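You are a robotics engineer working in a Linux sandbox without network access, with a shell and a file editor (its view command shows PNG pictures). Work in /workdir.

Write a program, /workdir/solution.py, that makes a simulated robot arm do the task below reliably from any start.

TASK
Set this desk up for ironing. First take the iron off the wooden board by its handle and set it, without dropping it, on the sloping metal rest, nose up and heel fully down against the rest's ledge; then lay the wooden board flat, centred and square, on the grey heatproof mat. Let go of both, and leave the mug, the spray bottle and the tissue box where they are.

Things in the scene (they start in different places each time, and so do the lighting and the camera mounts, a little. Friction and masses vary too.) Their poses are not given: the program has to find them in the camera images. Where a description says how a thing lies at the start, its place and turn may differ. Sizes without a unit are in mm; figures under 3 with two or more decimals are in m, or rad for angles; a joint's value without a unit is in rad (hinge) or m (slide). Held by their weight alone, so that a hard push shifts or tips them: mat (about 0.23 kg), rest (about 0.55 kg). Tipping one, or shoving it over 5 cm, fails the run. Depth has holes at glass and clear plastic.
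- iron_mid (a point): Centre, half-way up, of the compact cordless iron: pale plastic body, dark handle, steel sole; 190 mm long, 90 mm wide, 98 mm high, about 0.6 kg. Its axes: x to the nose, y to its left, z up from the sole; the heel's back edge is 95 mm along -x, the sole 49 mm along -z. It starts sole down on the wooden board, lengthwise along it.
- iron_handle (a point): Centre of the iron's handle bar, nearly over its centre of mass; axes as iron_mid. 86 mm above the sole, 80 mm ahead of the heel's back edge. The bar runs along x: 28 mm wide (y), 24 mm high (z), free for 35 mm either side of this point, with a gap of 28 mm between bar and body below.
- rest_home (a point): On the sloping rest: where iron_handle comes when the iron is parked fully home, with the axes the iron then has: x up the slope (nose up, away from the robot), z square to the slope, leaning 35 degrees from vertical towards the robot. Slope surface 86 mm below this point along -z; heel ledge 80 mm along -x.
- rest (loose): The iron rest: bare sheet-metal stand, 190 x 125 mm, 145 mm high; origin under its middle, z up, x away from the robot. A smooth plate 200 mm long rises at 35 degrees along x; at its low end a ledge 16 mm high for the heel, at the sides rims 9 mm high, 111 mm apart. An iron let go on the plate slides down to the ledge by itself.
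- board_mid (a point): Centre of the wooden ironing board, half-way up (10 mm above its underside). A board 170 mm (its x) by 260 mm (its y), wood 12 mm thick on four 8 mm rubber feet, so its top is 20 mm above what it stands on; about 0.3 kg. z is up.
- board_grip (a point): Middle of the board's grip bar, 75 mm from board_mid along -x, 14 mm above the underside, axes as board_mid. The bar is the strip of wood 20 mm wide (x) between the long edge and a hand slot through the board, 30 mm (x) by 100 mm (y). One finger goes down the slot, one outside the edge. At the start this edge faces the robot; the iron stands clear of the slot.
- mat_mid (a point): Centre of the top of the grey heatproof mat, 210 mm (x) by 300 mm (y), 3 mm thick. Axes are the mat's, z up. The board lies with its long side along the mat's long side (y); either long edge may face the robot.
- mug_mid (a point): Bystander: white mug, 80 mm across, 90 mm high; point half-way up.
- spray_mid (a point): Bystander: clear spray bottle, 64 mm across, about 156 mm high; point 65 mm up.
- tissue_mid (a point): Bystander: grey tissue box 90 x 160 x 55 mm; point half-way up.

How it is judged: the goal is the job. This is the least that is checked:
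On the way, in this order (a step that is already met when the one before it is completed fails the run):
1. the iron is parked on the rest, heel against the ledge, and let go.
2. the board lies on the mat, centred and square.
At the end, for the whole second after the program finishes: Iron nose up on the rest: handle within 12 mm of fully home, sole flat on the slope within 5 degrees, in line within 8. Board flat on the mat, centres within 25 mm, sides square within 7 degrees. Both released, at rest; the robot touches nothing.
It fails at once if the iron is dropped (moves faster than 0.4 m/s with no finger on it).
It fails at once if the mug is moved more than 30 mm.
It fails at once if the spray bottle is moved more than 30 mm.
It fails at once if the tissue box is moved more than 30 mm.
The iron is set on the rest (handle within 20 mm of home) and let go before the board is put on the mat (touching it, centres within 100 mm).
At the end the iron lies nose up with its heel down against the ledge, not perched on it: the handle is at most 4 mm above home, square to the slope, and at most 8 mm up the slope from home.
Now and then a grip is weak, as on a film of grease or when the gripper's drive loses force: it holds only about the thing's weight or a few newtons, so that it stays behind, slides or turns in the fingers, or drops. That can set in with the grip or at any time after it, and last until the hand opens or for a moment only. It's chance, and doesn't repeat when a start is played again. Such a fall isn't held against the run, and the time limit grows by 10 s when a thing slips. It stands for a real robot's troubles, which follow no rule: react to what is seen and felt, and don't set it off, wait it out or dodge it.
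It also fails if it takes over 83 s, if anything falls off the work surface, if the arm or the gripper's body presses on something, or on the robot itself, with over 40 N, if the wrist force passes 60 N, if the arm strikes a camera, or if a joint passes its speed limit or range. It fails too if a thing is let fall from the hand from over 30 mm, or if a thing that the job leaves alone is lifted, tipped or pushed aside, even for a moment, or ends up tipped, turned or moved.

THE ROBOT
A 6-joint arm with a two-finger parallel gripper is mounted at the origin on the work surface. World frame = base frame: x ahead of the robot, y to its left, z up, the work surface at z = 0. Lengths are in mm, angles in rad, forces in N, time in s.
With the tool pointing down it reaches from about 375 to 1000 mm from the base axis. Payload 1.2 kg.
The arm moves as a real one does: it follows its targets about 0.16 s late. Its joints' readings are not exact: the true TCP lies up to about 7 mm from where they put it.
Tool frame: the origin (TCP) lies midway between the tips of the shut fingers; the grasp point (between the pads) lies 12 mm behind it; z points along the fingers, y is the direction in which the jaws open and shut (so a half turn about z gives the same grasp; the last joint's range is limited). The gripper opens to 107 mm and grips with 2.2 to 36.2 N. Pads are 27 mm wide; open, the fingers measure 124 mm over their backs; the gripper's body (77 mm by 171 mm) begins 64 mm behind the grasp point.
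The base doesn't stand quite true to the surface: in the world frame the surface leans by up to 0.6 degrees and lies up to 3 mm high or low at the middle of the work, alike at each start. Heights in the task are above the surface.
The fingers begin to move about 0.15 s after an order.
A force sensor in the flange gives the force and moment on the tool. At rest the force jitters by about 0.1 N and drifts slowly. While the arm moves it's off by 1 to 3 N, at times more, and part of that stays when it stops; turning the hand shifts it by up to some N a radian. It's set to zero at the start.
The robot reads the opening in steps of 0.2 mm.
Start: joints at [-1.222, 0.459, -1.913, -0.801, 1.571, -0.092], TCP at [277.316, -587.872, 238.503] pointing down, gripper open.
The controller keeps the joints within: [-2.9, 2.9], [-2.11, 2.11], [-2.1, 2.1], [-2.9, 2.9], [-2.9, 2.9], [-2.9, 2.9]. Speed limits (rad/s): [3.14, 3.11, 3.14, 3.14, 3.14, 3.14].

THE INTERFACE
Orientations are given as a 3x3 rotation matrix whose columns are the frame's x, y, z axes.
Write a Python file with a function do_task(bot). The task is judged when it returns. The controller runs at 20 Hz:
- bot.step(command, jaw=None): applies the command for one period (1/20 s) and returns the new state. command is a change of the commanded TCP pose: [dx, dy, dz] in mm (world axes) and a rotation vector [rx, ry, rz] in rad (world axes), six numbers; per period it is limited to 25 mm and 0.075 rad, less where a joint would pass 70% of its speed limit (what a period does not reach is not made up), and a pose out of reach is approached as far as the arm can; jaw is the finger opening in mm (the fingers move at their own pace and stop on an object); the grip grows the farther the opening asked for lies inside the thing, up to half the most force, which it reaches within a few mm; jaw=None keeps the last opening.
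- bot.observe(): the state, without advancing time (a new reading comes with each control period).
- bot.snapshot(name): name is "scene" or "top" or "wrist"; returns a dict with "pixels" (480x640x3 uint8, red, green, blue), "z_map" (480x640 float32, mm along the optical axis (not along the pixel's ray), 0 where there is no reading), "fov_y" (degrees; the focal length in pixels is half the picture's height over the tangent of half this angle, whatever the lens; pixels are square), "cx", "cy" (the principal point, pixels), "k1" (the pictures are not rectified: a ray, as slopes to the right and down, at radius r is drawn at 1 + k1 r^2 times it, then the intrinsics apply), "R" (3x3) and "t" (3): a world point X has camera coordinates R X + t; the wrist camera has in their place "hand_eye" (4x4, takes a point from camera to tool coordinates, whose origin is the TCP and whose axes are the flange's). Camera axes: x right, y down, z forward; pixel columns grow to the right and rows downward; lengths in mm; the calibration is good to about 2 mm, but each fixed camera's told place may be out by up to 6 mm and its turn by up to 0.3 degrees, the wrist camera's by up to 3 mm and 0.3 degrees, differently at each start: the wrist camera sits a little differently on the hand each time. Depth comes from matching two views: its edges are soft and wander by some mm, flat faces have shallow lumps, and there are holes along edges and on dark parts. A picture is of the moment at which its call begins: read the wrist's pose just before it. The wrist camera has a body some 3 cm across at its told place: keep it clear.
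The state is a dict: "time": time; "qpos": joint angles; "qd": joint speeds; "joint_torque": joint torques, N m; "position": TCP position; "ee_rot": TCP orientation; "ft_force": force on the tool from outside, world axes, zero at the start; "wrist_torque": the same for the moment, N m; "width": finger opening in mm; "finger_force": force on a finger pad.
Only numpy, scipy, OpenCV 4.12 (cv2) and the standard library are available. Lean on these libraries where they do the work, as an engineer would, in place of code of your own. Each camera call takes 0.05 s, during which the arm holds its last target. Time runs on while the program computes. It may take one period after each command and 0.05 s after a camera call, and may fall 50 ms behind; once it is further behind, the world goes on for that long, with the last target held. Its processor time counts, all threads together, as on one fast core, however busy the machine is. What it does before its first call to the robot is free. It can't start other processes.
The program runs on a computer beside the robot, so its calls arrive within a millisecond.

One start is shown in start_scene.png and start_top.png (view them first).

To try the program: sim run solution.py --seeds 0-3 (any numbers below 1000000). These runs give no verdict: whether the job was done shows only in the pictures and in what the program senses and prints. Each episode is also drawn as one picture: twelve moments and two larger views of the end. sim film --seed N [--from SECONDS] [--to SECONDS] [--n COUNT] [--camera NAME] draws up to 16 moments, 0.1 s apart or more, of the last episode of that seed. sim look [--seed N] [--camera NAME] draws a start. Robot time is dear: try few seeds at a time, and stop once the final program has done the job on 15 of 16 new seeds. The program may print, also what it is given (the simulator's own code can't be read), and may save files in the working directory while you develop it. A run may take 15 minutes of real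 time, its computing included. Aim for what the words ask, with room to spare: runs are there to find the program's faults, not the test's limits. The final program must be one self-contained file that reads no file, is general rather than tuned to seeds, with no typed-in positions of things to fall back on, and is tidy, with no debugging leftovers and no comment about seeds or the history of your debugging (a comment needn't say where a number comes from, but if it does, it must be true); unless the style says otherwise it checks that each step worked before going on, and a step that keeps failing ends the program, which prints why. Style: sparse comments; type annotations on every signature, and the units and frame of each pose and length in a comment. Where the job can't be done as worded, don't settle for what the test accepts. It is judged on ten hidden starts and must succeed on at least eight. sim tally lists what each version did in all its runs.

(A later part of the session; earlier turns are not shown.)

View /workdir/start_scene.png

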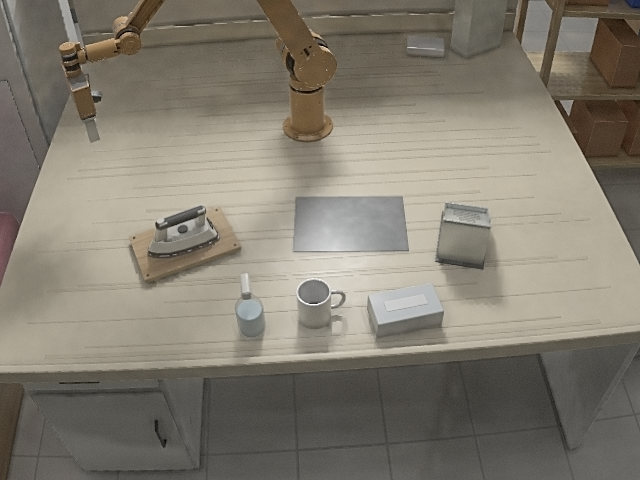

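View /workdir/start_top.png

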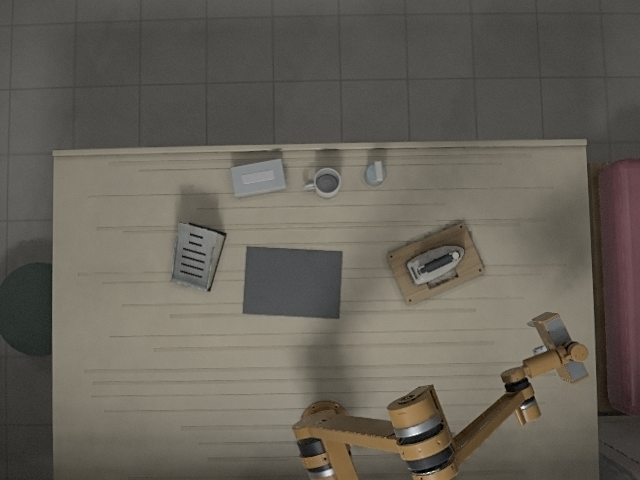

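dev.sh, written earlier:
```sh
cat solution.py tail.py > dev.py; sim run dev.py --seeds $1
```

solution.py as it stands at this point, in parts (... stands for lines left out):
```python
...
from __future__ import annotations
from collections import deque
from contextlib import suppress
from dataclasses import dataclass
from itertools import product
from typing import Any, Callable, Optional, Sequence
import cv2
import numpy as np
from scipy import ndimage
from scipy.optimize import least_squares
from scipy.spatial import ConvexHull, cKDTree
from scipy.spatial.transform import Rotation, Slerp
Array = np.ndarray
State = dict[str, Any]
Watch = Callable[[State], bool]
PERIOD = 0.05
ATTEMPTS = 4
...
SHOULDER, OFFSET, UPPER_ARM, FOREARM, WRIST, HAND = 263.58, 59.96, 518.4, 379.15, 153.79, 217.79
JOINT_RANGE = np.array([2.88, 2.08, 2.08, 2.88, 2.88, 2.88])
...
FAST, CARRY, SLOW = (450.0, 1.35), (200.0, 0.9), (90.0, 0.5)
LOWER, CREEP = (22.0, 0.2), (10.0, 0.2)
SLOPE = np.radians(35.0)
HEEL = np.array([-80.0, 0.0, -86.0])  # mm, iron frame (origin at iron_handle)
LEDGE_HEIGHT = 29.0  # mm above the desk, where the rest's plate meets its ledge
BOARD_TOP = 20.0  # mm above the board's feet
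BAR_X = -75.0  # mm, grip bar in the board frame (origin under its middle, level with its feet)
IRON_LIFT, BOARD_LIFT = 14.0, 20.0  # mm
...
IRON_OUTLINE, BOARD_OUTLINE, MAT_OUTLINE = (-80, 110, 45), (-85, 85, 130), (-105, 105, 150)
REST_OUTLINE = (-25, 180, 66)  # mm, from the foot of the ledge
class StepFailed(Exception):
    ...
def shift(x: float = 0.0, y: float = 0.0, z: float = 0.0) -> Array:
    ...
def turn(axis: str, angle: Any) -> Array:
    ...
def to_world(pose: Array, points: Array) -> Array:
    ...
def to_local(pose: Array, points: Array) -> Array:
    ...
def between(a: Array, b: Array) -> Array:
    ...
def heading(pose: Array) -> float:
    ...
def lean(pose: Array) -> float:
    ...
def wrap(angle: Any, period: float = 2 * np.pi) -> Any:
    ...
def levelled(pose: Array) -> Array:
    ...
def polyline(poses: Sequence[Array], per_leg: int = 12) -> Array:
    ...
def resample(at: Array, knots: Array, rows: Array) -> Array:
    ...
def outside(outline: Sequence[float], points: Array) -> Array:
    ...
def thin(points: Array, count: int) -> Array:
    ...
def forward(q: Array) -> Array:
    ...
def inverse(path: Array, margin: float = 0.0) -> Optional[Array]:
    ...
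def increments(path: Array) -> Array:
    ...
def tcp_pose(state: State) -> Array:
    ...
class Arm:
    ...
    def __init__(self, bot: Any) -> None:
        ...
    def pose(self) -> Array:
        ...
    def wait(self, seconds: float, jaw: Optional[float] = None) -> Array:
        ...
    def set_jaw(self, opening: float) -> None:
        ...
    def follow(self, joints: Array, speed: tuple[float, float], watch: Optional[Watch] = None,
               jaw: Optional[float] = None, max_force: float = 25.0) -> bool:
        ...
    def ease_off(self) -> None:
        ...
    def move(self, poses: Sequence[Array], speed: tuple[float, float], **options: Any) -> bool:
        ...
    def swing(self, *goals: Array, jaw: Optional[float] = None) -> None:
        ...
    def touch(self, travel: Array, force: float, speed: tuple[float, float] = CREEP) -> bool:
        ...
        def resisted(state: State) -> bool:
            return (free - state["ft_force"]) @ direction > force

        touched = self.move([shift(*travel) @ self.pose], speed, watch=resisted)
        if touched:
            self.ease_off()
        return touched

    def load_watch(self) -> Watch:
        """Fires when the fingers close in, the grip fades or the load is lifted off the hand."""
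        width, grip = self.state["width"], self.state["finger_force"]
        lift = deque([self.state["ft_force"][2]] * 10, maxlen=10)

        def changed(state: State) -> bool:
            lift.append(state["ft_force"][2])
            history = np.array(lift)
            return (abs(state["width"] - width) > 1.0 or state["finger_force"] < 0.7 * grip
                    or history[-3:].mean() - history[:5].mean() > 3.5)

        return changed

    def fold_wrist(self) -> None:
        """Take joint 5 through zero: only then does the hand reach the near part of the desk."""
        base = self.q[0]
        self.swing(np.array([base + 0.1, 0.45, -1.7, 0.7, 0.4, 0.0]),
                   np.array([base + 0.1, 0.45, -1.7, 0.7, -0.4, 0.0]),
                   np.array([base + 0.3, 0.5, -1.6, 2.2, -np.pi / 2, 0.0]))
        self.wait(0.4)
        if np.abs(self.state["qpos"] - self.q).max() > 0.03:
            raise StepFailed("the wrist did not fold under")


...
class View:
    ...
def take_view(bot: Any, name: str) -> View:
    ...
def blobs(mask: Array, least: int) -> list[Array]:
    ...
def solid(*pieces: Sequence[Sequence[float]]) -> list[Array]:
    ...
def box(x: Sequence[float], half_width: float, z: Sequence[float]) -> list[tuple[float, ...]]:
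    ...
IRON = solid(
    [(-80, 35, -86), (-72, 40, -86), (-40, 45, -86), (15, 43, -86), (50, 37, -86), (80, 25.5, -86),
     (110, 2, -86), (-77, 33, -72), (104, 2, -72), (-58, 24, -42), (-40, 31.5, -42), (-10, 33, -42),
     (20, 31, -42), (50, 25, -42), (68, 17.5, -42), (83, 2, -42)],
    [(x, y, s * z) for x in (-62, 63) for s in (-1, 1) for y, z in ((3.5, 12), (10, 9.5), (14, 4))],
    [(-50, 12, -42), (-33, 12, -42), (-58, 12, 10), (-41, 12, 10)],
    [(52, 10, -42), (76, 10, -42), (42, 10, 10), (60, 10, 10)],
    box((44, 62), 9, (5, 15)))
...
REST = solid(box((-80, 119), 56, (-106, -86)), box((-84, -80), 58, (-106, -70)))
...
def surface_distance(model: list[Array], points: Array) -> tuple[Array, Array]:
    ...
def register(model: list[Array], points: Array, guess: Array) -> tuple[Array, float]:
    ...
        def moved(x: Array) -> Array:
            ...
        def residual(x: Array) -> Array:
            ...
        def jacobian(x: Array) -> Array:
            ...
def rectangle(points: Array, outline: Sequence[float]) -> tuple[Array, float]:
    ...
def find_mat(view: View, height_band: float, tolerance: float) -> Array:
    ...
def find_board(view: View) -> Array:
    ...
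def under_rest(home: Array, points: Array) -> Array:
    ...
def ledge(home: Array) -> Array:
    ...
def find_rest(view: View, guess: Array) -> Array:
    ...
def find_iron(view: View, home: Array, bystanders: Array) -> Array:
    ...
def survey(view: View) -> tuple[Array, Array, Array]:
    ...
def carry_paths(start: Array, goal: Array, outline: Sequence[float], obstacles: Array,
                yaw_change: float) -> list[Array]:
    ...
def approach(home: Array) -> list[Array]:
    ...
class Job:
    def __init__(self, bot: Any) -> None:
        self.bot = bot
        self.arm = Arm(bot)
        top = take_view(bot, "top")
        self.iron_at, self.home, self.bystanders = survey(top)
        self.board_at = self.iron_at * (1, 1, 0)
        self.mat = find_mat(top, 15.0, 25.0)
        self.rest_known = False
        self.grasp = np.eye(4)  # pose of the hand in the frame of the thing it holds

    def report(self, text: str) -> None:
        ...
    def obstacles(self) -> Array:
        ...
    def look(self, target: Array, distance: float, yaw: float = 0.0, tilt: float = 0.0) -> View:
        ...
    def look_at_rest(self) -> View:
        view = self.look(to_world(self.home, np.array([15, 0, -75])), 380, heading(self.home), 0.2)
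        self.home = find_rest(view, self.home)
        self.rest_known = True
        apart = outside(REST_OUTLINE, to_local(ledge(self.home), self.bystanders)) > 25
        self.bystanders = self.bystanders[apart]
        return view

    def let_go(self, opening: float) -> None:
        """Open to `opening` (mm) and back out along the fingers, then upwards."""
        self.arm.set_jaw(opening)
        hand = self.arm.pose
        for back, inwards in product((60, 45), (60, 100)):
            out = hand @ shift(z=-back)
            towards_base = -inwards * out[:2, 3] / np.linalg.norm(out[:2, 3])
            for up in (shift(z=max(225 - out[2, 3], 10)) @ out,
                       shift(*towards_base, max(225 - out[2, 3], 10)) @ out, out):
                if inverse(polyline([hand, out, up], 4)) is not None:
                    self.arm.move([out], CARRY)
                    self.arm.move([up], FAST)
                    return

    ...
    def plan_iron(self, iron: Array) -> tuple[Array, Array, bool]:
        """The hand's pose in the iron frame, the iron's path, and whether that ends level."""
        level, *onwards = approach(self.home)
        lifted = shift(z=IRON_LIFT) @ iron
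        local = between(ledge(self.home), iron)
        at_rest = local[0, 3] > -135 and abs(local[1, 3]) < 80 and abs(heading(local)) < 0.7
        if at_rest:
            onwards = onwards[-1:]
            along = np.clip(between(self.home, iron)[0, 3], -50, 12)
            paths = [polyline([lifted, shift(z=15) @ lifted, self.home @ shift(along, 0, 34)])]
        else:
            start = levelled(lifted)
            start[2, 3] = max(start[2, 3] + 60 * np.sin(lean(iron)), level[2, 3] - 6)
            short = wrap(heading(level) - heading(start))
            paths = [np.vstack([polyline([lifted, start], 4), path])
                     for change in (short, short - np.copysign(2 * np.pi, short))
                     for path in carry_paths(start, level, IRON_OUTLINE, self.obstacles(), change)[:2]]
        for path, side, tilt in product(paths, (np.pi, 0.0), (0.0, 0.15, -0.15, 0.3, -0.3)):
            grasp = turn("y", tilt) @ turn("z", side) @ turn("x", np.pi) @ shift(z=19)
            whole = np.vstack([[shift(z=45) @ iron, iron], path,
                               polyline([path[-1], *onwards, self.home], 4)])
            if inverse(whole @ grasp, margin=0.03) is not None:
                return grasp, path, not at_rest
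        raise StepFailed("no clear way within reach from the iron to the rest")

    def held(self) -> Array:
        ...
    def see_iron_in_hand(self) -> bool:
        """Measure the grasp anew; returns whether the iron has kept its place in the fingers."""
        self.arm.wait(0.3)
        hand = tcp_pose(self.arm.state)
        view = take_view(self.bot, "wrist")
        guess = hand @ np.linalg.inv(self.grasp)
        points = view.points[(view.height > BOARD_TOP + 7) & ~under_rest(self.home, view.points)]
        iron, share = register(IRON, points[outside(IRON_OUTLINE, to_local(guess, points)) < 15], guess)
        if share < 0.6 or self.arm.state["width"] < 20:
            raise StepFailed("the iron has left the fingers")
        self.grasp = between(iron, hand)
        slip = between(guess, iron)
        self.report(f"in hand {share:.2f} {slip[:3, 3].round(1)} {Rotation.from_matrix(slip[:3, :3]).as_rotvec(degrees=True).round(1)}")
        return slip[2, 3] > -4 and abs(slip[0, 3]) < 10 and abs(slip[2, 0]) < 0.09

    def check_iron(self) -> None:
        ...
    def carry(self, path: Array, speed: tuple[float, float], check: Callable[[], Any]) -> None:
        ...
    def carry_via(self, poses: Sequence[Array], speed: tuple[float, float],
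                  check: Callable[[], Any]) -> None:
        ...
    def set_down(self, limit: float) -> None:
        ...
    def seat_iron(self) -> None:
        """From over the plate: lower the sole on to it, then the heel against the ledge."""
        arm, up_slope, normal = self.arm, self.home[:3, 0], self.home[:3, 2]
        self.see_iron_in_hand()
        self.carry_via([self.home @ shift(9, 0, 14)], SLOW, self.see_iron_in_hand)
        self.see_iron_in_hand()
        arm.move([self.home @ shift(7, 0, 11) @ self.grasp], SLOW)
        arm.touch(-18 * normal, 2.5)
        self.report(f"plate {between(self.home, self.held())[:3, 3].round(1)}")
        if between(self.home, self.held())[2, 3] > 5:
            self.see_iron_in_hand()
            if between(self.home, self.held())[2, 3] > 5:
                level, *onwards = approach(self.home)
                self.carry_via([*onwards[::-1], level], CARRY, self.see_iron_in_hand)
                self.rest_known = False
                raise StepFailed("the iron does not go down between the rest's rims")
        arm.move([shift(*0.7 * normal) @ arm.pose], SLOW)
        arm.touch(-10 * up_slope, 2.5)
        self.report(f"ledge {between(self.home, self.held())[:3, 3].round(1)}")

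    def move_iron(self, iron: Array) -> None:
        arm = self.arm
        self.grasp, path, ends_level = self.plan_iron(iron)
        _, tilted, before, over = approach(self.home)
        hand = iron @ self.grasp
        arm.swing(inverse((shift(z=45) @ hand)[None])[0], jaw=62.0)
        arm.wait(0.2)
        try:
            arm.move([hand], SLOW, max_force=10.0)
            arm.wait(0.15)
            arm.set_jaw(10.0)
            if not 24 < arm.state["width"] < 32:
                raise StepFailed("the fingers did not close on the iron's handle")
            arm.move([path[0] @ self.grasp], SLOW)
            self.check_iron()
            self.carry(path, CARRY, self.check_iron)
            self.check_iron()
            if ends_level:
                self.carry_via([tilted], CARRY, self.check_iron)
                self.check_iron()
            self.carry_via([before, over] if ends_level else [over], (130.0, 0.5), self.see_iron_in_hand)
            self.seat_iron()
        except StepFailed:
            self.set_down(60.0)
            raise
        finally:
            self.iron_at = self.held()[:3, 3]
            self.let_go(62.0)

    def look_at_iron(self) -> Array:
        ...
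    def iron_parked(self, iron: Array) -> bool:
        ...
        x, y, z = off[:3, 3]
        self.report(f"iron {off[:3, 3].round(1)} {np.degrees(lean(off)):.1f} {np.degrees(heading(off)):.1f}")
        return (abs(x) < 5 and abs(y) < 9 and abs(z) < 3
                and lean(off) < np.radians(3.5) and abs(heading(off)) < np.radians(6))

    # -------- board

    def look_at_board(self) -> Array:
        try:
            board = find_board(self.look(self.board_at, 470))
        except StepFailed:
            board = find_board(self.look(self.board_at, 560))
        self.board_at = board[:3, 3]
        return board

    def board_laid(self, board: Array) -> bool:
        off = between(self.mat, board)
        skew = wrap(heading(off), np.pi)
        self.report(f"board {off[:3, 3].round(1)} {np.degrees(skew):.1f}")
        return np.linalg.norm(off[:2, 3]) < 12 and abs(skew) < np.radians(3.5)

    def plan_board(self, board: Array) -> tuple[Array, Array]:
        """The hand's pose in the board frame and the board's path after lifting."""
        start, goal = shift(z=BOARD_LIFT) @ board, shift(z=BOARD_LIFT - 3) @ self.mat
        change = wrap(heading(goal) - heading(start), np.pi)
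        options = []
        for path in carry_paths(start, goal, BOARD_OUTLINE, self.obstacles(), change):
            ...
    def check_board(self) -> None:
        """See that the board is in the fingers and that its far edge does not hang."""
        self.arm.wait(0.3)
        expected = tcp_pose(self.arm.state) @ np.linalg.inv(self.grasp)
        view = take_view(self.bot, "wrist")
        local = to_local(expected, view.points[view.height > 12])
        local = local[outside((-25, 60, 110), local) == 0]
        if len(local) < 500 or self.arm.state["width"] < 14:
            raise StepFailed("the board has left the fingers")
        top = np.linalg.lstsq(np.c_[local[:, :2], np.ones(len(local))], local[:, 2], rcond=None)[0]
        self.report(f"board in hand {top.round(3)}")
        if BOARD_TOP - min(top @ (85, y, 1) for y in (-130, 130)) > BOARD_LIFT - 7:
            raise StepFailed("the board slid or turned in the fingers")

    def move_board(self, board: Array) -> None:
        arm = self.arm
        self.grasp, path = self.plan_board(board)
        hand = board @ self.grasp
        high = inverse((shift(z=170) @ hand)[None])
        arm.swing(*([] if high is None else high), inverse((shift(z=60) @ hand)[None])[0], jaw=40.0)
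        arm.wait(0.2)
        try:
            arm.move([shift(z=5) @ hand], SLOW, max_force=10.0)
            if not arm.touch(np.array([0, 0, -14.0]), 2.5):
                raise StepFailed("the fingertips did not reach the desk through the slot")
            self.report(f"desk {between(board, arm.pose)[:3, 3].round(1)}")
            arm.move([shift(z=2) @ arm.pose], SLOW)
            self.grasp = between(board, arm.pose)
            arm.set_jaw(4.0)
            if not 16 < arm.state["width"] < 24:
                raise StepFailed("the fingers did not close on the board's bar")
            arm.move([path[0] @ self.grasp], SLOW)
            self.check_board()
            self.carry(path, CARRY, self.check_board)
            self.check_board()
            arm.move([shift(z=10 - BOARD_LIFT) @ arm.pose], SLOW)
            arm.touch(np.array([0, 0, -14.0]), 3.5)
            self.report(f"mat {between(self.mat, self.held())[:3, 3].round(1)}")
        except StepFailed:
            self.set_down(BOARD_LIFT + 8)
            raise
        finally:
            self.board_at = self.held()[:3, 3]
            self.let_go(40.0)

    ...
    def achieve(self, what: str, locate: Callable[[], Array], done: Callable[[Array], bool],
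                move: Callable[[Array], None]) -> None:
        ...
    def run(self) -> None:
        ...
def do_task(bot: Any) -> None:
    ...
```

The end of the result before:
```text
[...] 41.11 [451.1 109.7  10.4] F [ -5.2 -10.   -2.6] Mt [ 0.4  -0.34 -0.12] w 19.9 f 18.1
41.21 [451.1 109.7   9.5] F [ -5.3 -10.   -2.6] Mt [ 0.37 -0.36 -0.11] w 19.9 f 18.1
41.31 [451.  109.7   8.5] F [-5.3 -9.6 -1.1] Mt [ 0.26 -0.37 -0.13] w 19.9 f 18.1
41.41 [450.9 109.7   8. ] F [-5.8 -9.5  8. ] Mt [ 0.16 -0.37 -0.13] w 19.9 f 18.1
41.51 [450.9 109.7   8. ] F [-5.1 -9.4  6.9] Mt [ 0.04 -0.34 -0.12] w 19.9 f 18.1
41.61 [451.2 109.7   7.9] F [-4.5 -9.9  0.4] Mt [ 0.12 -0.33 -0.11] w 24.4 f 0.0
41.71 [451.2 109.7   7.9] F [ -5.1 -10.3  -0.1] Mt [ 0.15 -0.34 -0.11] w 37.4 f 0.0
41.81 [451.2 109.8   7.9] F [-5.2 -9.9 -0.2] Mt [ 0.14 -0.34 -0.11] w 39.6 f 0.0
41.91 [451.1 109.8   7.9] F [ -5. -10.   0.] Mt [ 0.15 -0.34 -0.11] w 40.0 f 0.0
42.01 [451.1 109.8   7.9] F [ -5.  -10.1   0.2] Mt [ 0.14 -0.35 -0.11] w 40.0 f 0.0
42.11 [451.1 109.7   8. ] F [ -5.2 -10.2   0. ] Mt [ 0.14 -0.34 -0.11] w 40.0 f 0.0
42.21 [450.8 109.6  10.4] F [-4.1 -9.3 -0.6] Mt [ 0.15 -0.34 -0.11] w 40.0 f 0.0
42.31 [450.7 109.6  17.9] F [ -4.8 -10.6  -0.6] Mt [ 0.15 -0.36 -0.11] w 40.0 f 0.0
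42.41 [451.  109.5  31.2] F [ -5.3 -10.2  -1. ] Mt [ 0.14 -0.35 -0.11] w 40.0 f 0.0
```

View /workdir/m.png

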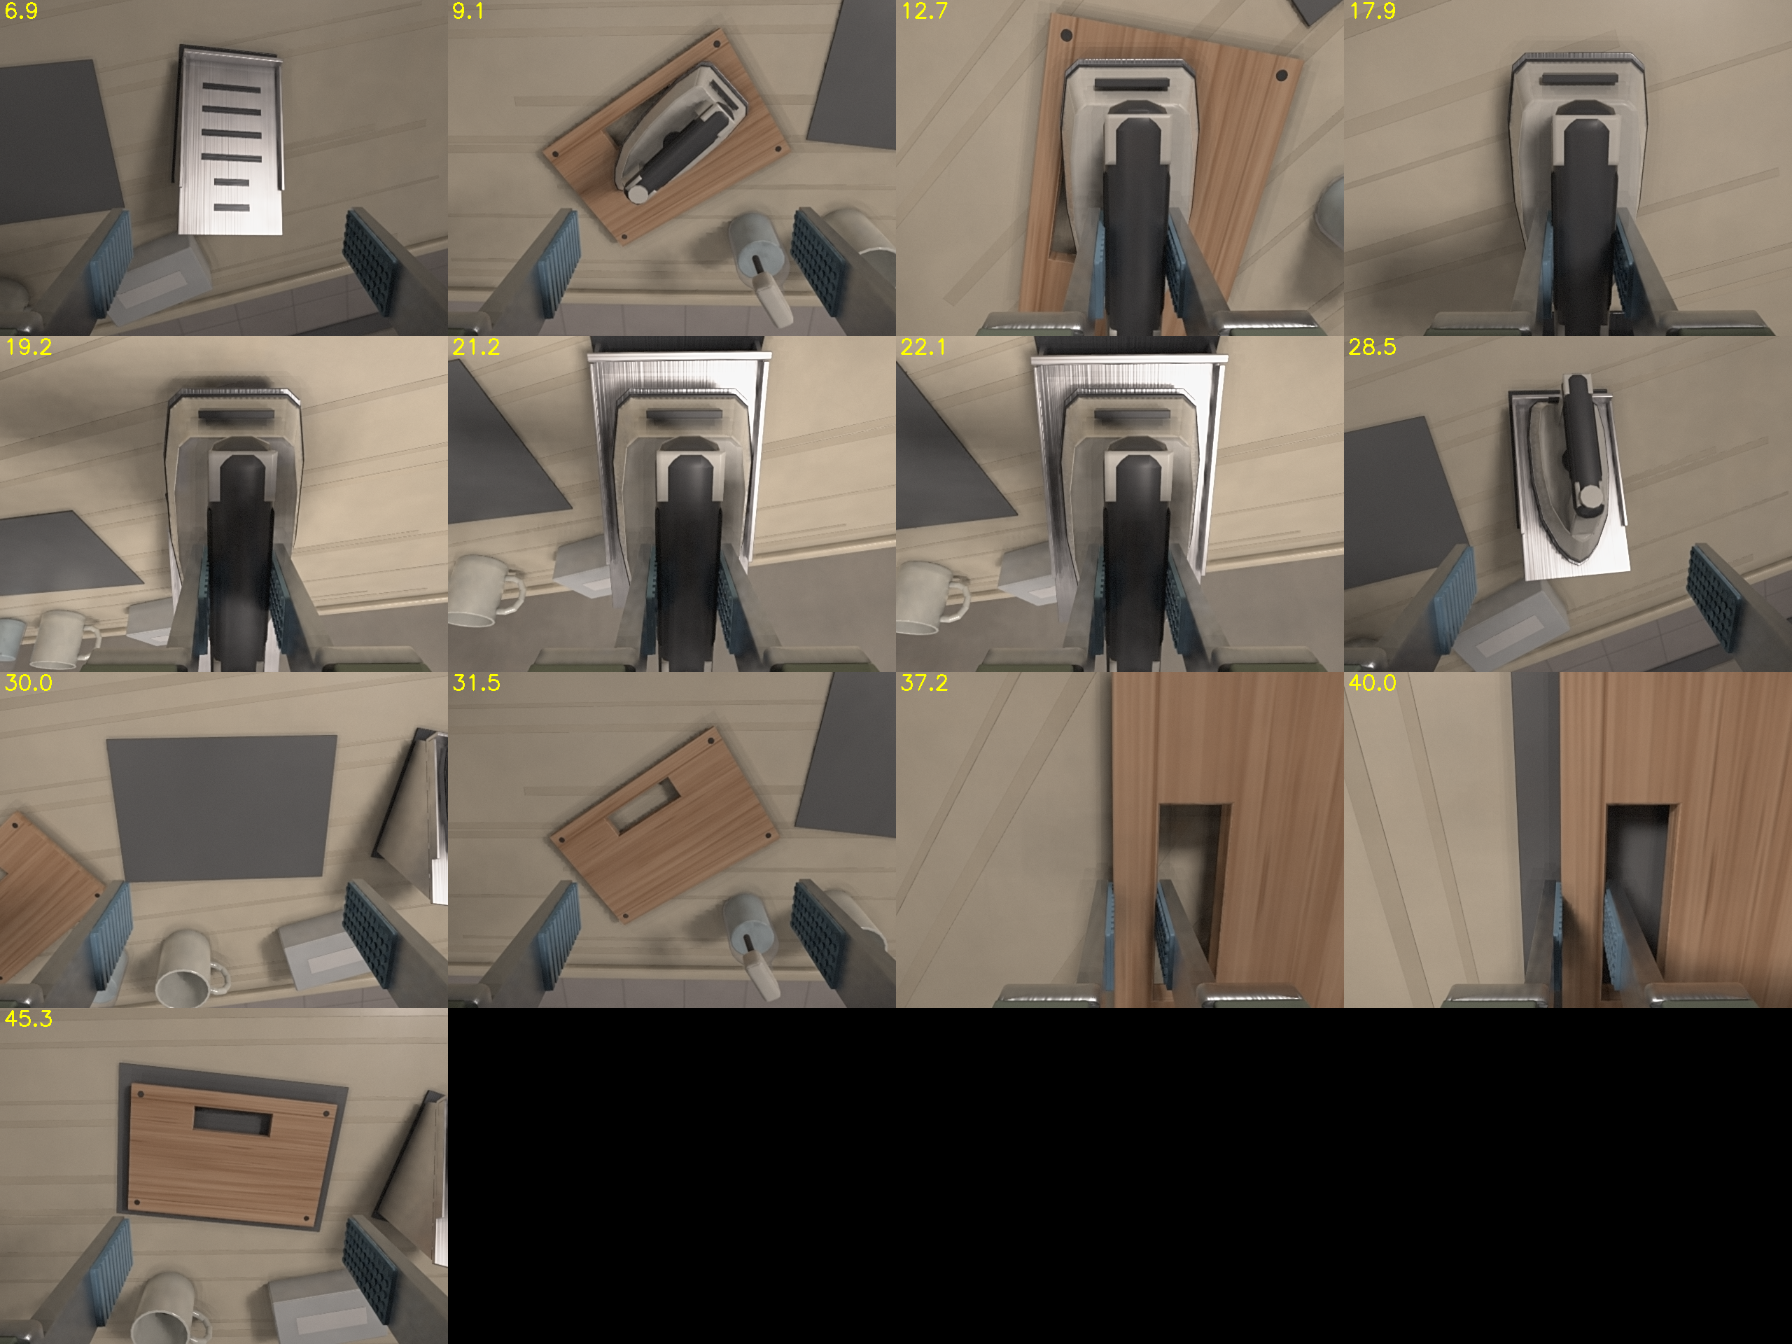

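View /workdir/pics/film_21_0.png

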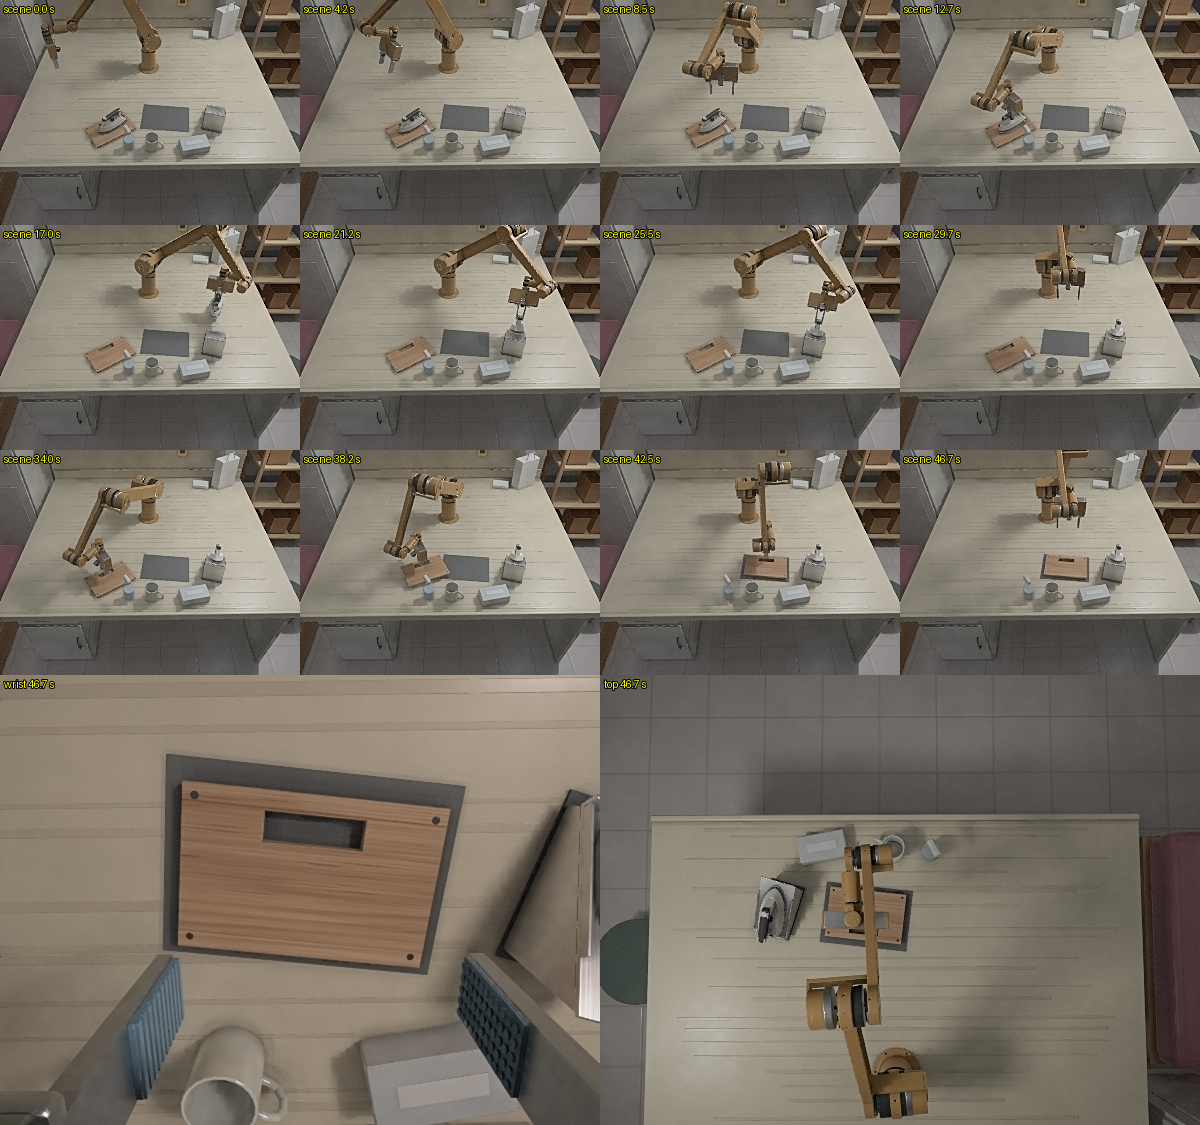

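```bash
cd /workdir; python3 - <<'E'
s=open('solution.py').read()
def rep(a,b,new):
    global s
    i=s.index(a);j=s.index(b,i);s=s[:i]+new+s[j:]
def sub(a,b):
    global s
    assert a in s,a
    s=s.replace(a,b)
rep("    def load_watch","    def fold_wrist",'''    def load_watch(self) -> Watch:
        """Fires when the fingers move, the grip fades or the load on the hand changes."""
        width, grip = self.state["width"], self.state["finger_force"]

        def load(state: State) -> tuple[float, float]:
            return state["ft_force"][2], state["wrist_torque"] @ state["ee_rot"][:, 0]

        history = deque([load(self.state)] * 10, maxlen=10)

        def changed(state: State) -> bool:
            history.append(load(state))
            loads = np.array(history)
            lift, moment = loads[-3:].mean(axis=0) - loads[:5].mean(axis=0)  # N, N m
            return (abs(state["width"] - width) > 1.0 or state["finger_force"] < 0.7 * grip
                    or lift > 3.5 or abs(moment) > 0.17)

        return changed

''')
sub('''        view = take_view(self.bot, "wrist")
        guess = hand''','''        view = self.view = take_view(self.bot, "wrist")
        guess = hand''')
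sub('''        self.rest_known = False
        self.grasp''','''        self.view = top
        self.rest_known = False
        self.grasp''')
sub('''        arm, up_slope, normal = self.arm, self.home[:3, 0], self.home[:3, 2]
        self.see_iron_in_hand()
''','''        arm = self.arm
        self.see_iron_in_hand()
        # Seeing the rest in the same picture as the iron cancels the arm's own error.
        points = self.view.points[self.view.height > 15]
        local = to_local(self.home, points)
        points = points[(outside((-84, 119, 58), local) < 12) & (np.abs(local[:, 2] + 78) < 16)]
        points = points[surface_distance(IRON, to_local(self.held(), points))[0] > 5]
        home, share = register(REST, points, self.home)
        off = between(self.home, home)
        self.report(f"rest {share:.2f} {off[:3, 3].round(1)} {Rotation.from_matrix(off[:3, :3]).as_rotvec(degrees=True).round(1)}")
        if share > 0.7 and lean(between(self.home, home)) < 0.04:
            self.home = home
        up_slope, normal = self.home[:3, 0], self.home[:3, 2]
''')
sub("self.carry_via([self.home @ shift(9, 0, 14)], SLOW","self.carry_via([self.home @ shift(9, 0, 12)], SLOW")
sub("arm.move([self.home @ shift(7, 0, 11) @ self.grasp], SLOW)\n        arm.touch(-18","arm.move([self.home @ shift(6, 0, 9) @ self.grasp], SLOW)\n        arm.touch(-16")
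sub("arm.touch(-10 * up_slope","arm.touch(-12 * up_slope")
sub('''        arm.swing(inverse((shift(z=45) @ hand)[None])[0], jaw=62.0)
        arm.wait(0.2)
''','''        self.hover(iron @ shift(z=45) @ self.grasp, 62.0)
''')
sub("[[shift(z=45) @ iron, iron], path,","[[iron @ shift(z=45), iron], path,")
rep("        high = inverse((shift(z=170)","        try:","        self.hover(shift(z=60) @ hand, 40.0)\n")
sub('''    def let_go(''','''    def hover(self, hand: Array, opening: float) -> None:
        """Come down to a TCP pose from above, with the fingers `opening` (mm) apart."""
        goals = [inverse(pose[None]) for pose in (shift(z=max(180 - hand[2, 3], 50)) @ hand, hand)]
        self.arm.swing(*(q[0] for q in goals if q is not None), jaw=opening)
        self.arm.wait(0.2)

    def let_go(''')
rep("    def look_at_board","    def board_laid",'''    def look_at_board(self) -> Array:
        """Find the board, and the mat again if that shows around it."""
        try:
            view = self.look(self.board_at, 480)
            board = find_board(view)
        except StepFailed:
            view = self.look(self.board_at, 580)
            board = find_board(view)
        self.board_at = board[:3, 3]
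        if np.linalg.norm(self.board_at - self.mat[:3, 3]) < 100:
            with suppress(StepFailed):
                self.mat = find_mat(view, 7.0, 6.0)
        return board

''')
open('solution.py','w').write(s)
E
sh dev.sh 1-4
```

```text
seed 1: ran (46.91 s, 0.31 s of it while the program computed)
  peaks (forces smoothed over 0.04 s; joint_speed as a share of its limit): {'wrist_N': 8.03, 'joint_speed': 0.44}
  printed:
      9.0 s  iron [  57.  -674.9  -98.7] 36.6 80.8
     13.1 s  in hand 0.96 [ 2.6 -1.7 -0.5] [-1.  -0.2 -0.3]
     18.0 s  in hand 0.97 [0.1 0.1 0. ] [ 0.1  0.1 -0. ]
     19.3 s  in hand 0.97 [-0.2  0.  -0.1] [0.5 2.2 0.6]
     21.3 s  in hand 0.97 [ 0.1 -0.  -0. ] [-0.1  0.  -0.1]
     21.3 s  rest 1.00 [-5.4  0.6  2.6] [-0.2  0.  -0.3]
     22.1 s  in hand 0.97 [ 0. -0.  0.] [ 0.  -0.   0.1]
     24.0 s  plate [ 6.1 -0.2  0.2]
     25.7 s  ledge [-0.7 -0.2  1.2]
     28.5 s  iron [ 3.4 -0.1 -0. ] 0.6 0.2
     28.5 s  the iron is in place
     31.5 s  board [  -8.2 -316.7   -4.8] -20.9
     36.1 s  desk [-74.9  -0.1  -1.1]
     37.7 s  board in hand [-0.014 -0.003 19.563]
     40.0 s  board in hand [-0.014 -0.003 19.58 ]
     41.8 s  mat [-0.1 -0.1  0.4]
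     45.6 s  board [ 3.6  0.2 -0.1] 0.4
     45.6 s  the board is in place
    data/r_17129.pkl
seed 2: ran (49.6 s, 0.35 s of it while the program computed)
  peaks (forces smoothed over 0.04 s; joint_speed as a share of its limit): {'wrist_N': 7.01, 'joint_speed': 0.44}
  printed:
      9.3 s  iron [ 193.  -744.6 -190.1] 36.5 -82.7
     13.4 s  in hand 0.97 [ 1.6  0.8 -0.2] [ 0.6 -0.1  0.5]
     19.2 s  in hand 0.97 [ 0. -0.  0.] [-0.1  0.   0.2]
     20.6 s  in hand 0.98 [ 0.2 -0.   0. ] [ 0.3  0.6 -0.2]
     22.5 s  in hand 0.98 [-0.2  0.1 -0. ] [ 0.  -0.  -0.1]
     22.5 s  rest 1.00 [-5.4 -0.5  2.8] [-0. -0.  0.]
     23.4 s  in hand 0.97 [ 0.2 -0.  -0. ] [-0.1  0.   0.2]
     25.2 s  plate [ 6.1 -0.1  0.1]
     26.9 s  ledge [ 0.1 -0.2  1.1]
     29.8 s  iron [ 3.2 -0.2 -0.2] 1.1 -0.1
     29.8 s  the iron is in place
     33.0 s  board [  56.  -460.6   -6. ] -3.9
     37.6 s  desk [-75.   -0.1  -1. ]
     39.2 s  board in hand [-0.011 -0.    19.282]
     42.5 s  board in hand [-0.01   0.    19.303]
     44.3 s  mat [-0.1 -0.1  0.3]
     48.2 s  board [ 4.3  0.2 -0.1] -0.2
     48.2 s  the board is in place
    data/r_20776.pkl
seed 3: ran (48.0 s, 0.3 s of it while the program computed)
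  peaks (forces smoothed over 0.04 s; joint_speed as a share of its limit): {'wrist_N': 7.19, 'joint_speed': 0.43}
  printed:
      9.1 s  iron [  44.2 -722.9  -83.6] 36.5 -108.7
     13.6 s  in hand 0.99 [-2.7  0.5 -0.4] [ 0.6 -0.1  0.7]
     18.6 s  in hand 0.99 [ 0.2 -0.   0. ] [0.1 0.1 0.1]
     20.0 s  in hand 0.98 [-0.1 -0.1  0. ] [-1.   2.7 -0.7]
     21.9 s  in hand 0.98 [-0.2  0.  -0. ] [ 0.1 -0.   0. ]
     21.9 s  rest 1.00 [-1.3  1.   1.6] [-0.1 -0.   0.3]
     22.8 s  in hand 0.98 [ 0.2 -0.   0. ] [ 0.  0. -0.]
     24.7 s  plate [ 6.1 -0.2  0.1]
     26.2 s  ledge [ 0.7 -0.3  0.8]
     28.9 s  iron [ 3.8  0.  -0.2] 0.8 0.0
     28.9 s  the iron is in place
     32.1 s  board [ -88.1 -399.2   -5.2] -19.1
     36.8 s  desk [-74.9  -0.1  -1.7]
     38.4 s  board in hand [-0.015 -0.002 19.674]
     41.0 s  board in hand [-0.017 -0.003 19.679]
     42.9 s  mat [-0.1 -0.1 -0.1]
     46.6 s  board [ 1.7  0.5 -0. ] 0.1
     46.6 s  the board is in place
    data/r_1807.pkl
seed 4: ran (46.03 s, 0.23 s of it while the program computed)
  peaks (forces smoothed over 0.04 s; joint_speed as a share of its limit): {'wrist_N': 7.08, 'joint_speed': 0.44}
  printed:
      8.8 s  iron [  35.8 -610.5  -78.2] 36.6 -86.0
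     13.0 s  in hand 0.97 [-1.6  0.4  0. ] [ 0.7 -0.   0.9]
     17.4 s  in hand 0.97 [ 0. -0.  0.] [ 0.1 -0.  -0.4]
     18.8 s  in hand 0.97 [-0.   0.1 -0. ] [-0.   0.4  0. ]
     20.7 s  in hand 0.97 [-0.  -0.1  0. ] [-0.  -0.  -0.1]
     20.7 s  rest 1.00 [-0.1  0.6  1.4] [-0.3  0.1 -0. ]
     21.6 s  in hand 0.97 [ 0. -0.  0.] [ 0.  -0.  -0.1]
     23.5 s  plate [ 6.1 -0.2  0.2]
     25.1 s  ledge [ 0.  -0.2  1. ]
     27.9 s  iron [ 3.9 -0.6 -0. ] 0.9 0.1
     27.9 s  the iron is in place
     30.8 s  board [ -62.8 -342.1   -4.4] 3.4
     34.9 s  desk [-75.   -0.1   2.2]
     36.5 s  board in hand [-0.014 -0.001 19.937]
     38.9 s  board in hand [-0.014 -0.001 19.953]
     40.8 s  mat [-0.1 -0.1 -0. ]
     44.7 s  board [ 4.   2.6 -0. ] 0.3
     44.7 s  the board is in place
    data/r_377.pkl
seed 1 drawn, picture: /workdir/pics/film_25_1.png
seed 2 drawn, picture: /workdir/pics/film_25_2.png
seed 3 drawn, picture: /workdir/pics/film_25_3.png
seed 4 drawn, picture: /workdir/pics/film_25_4.png
4 run
```

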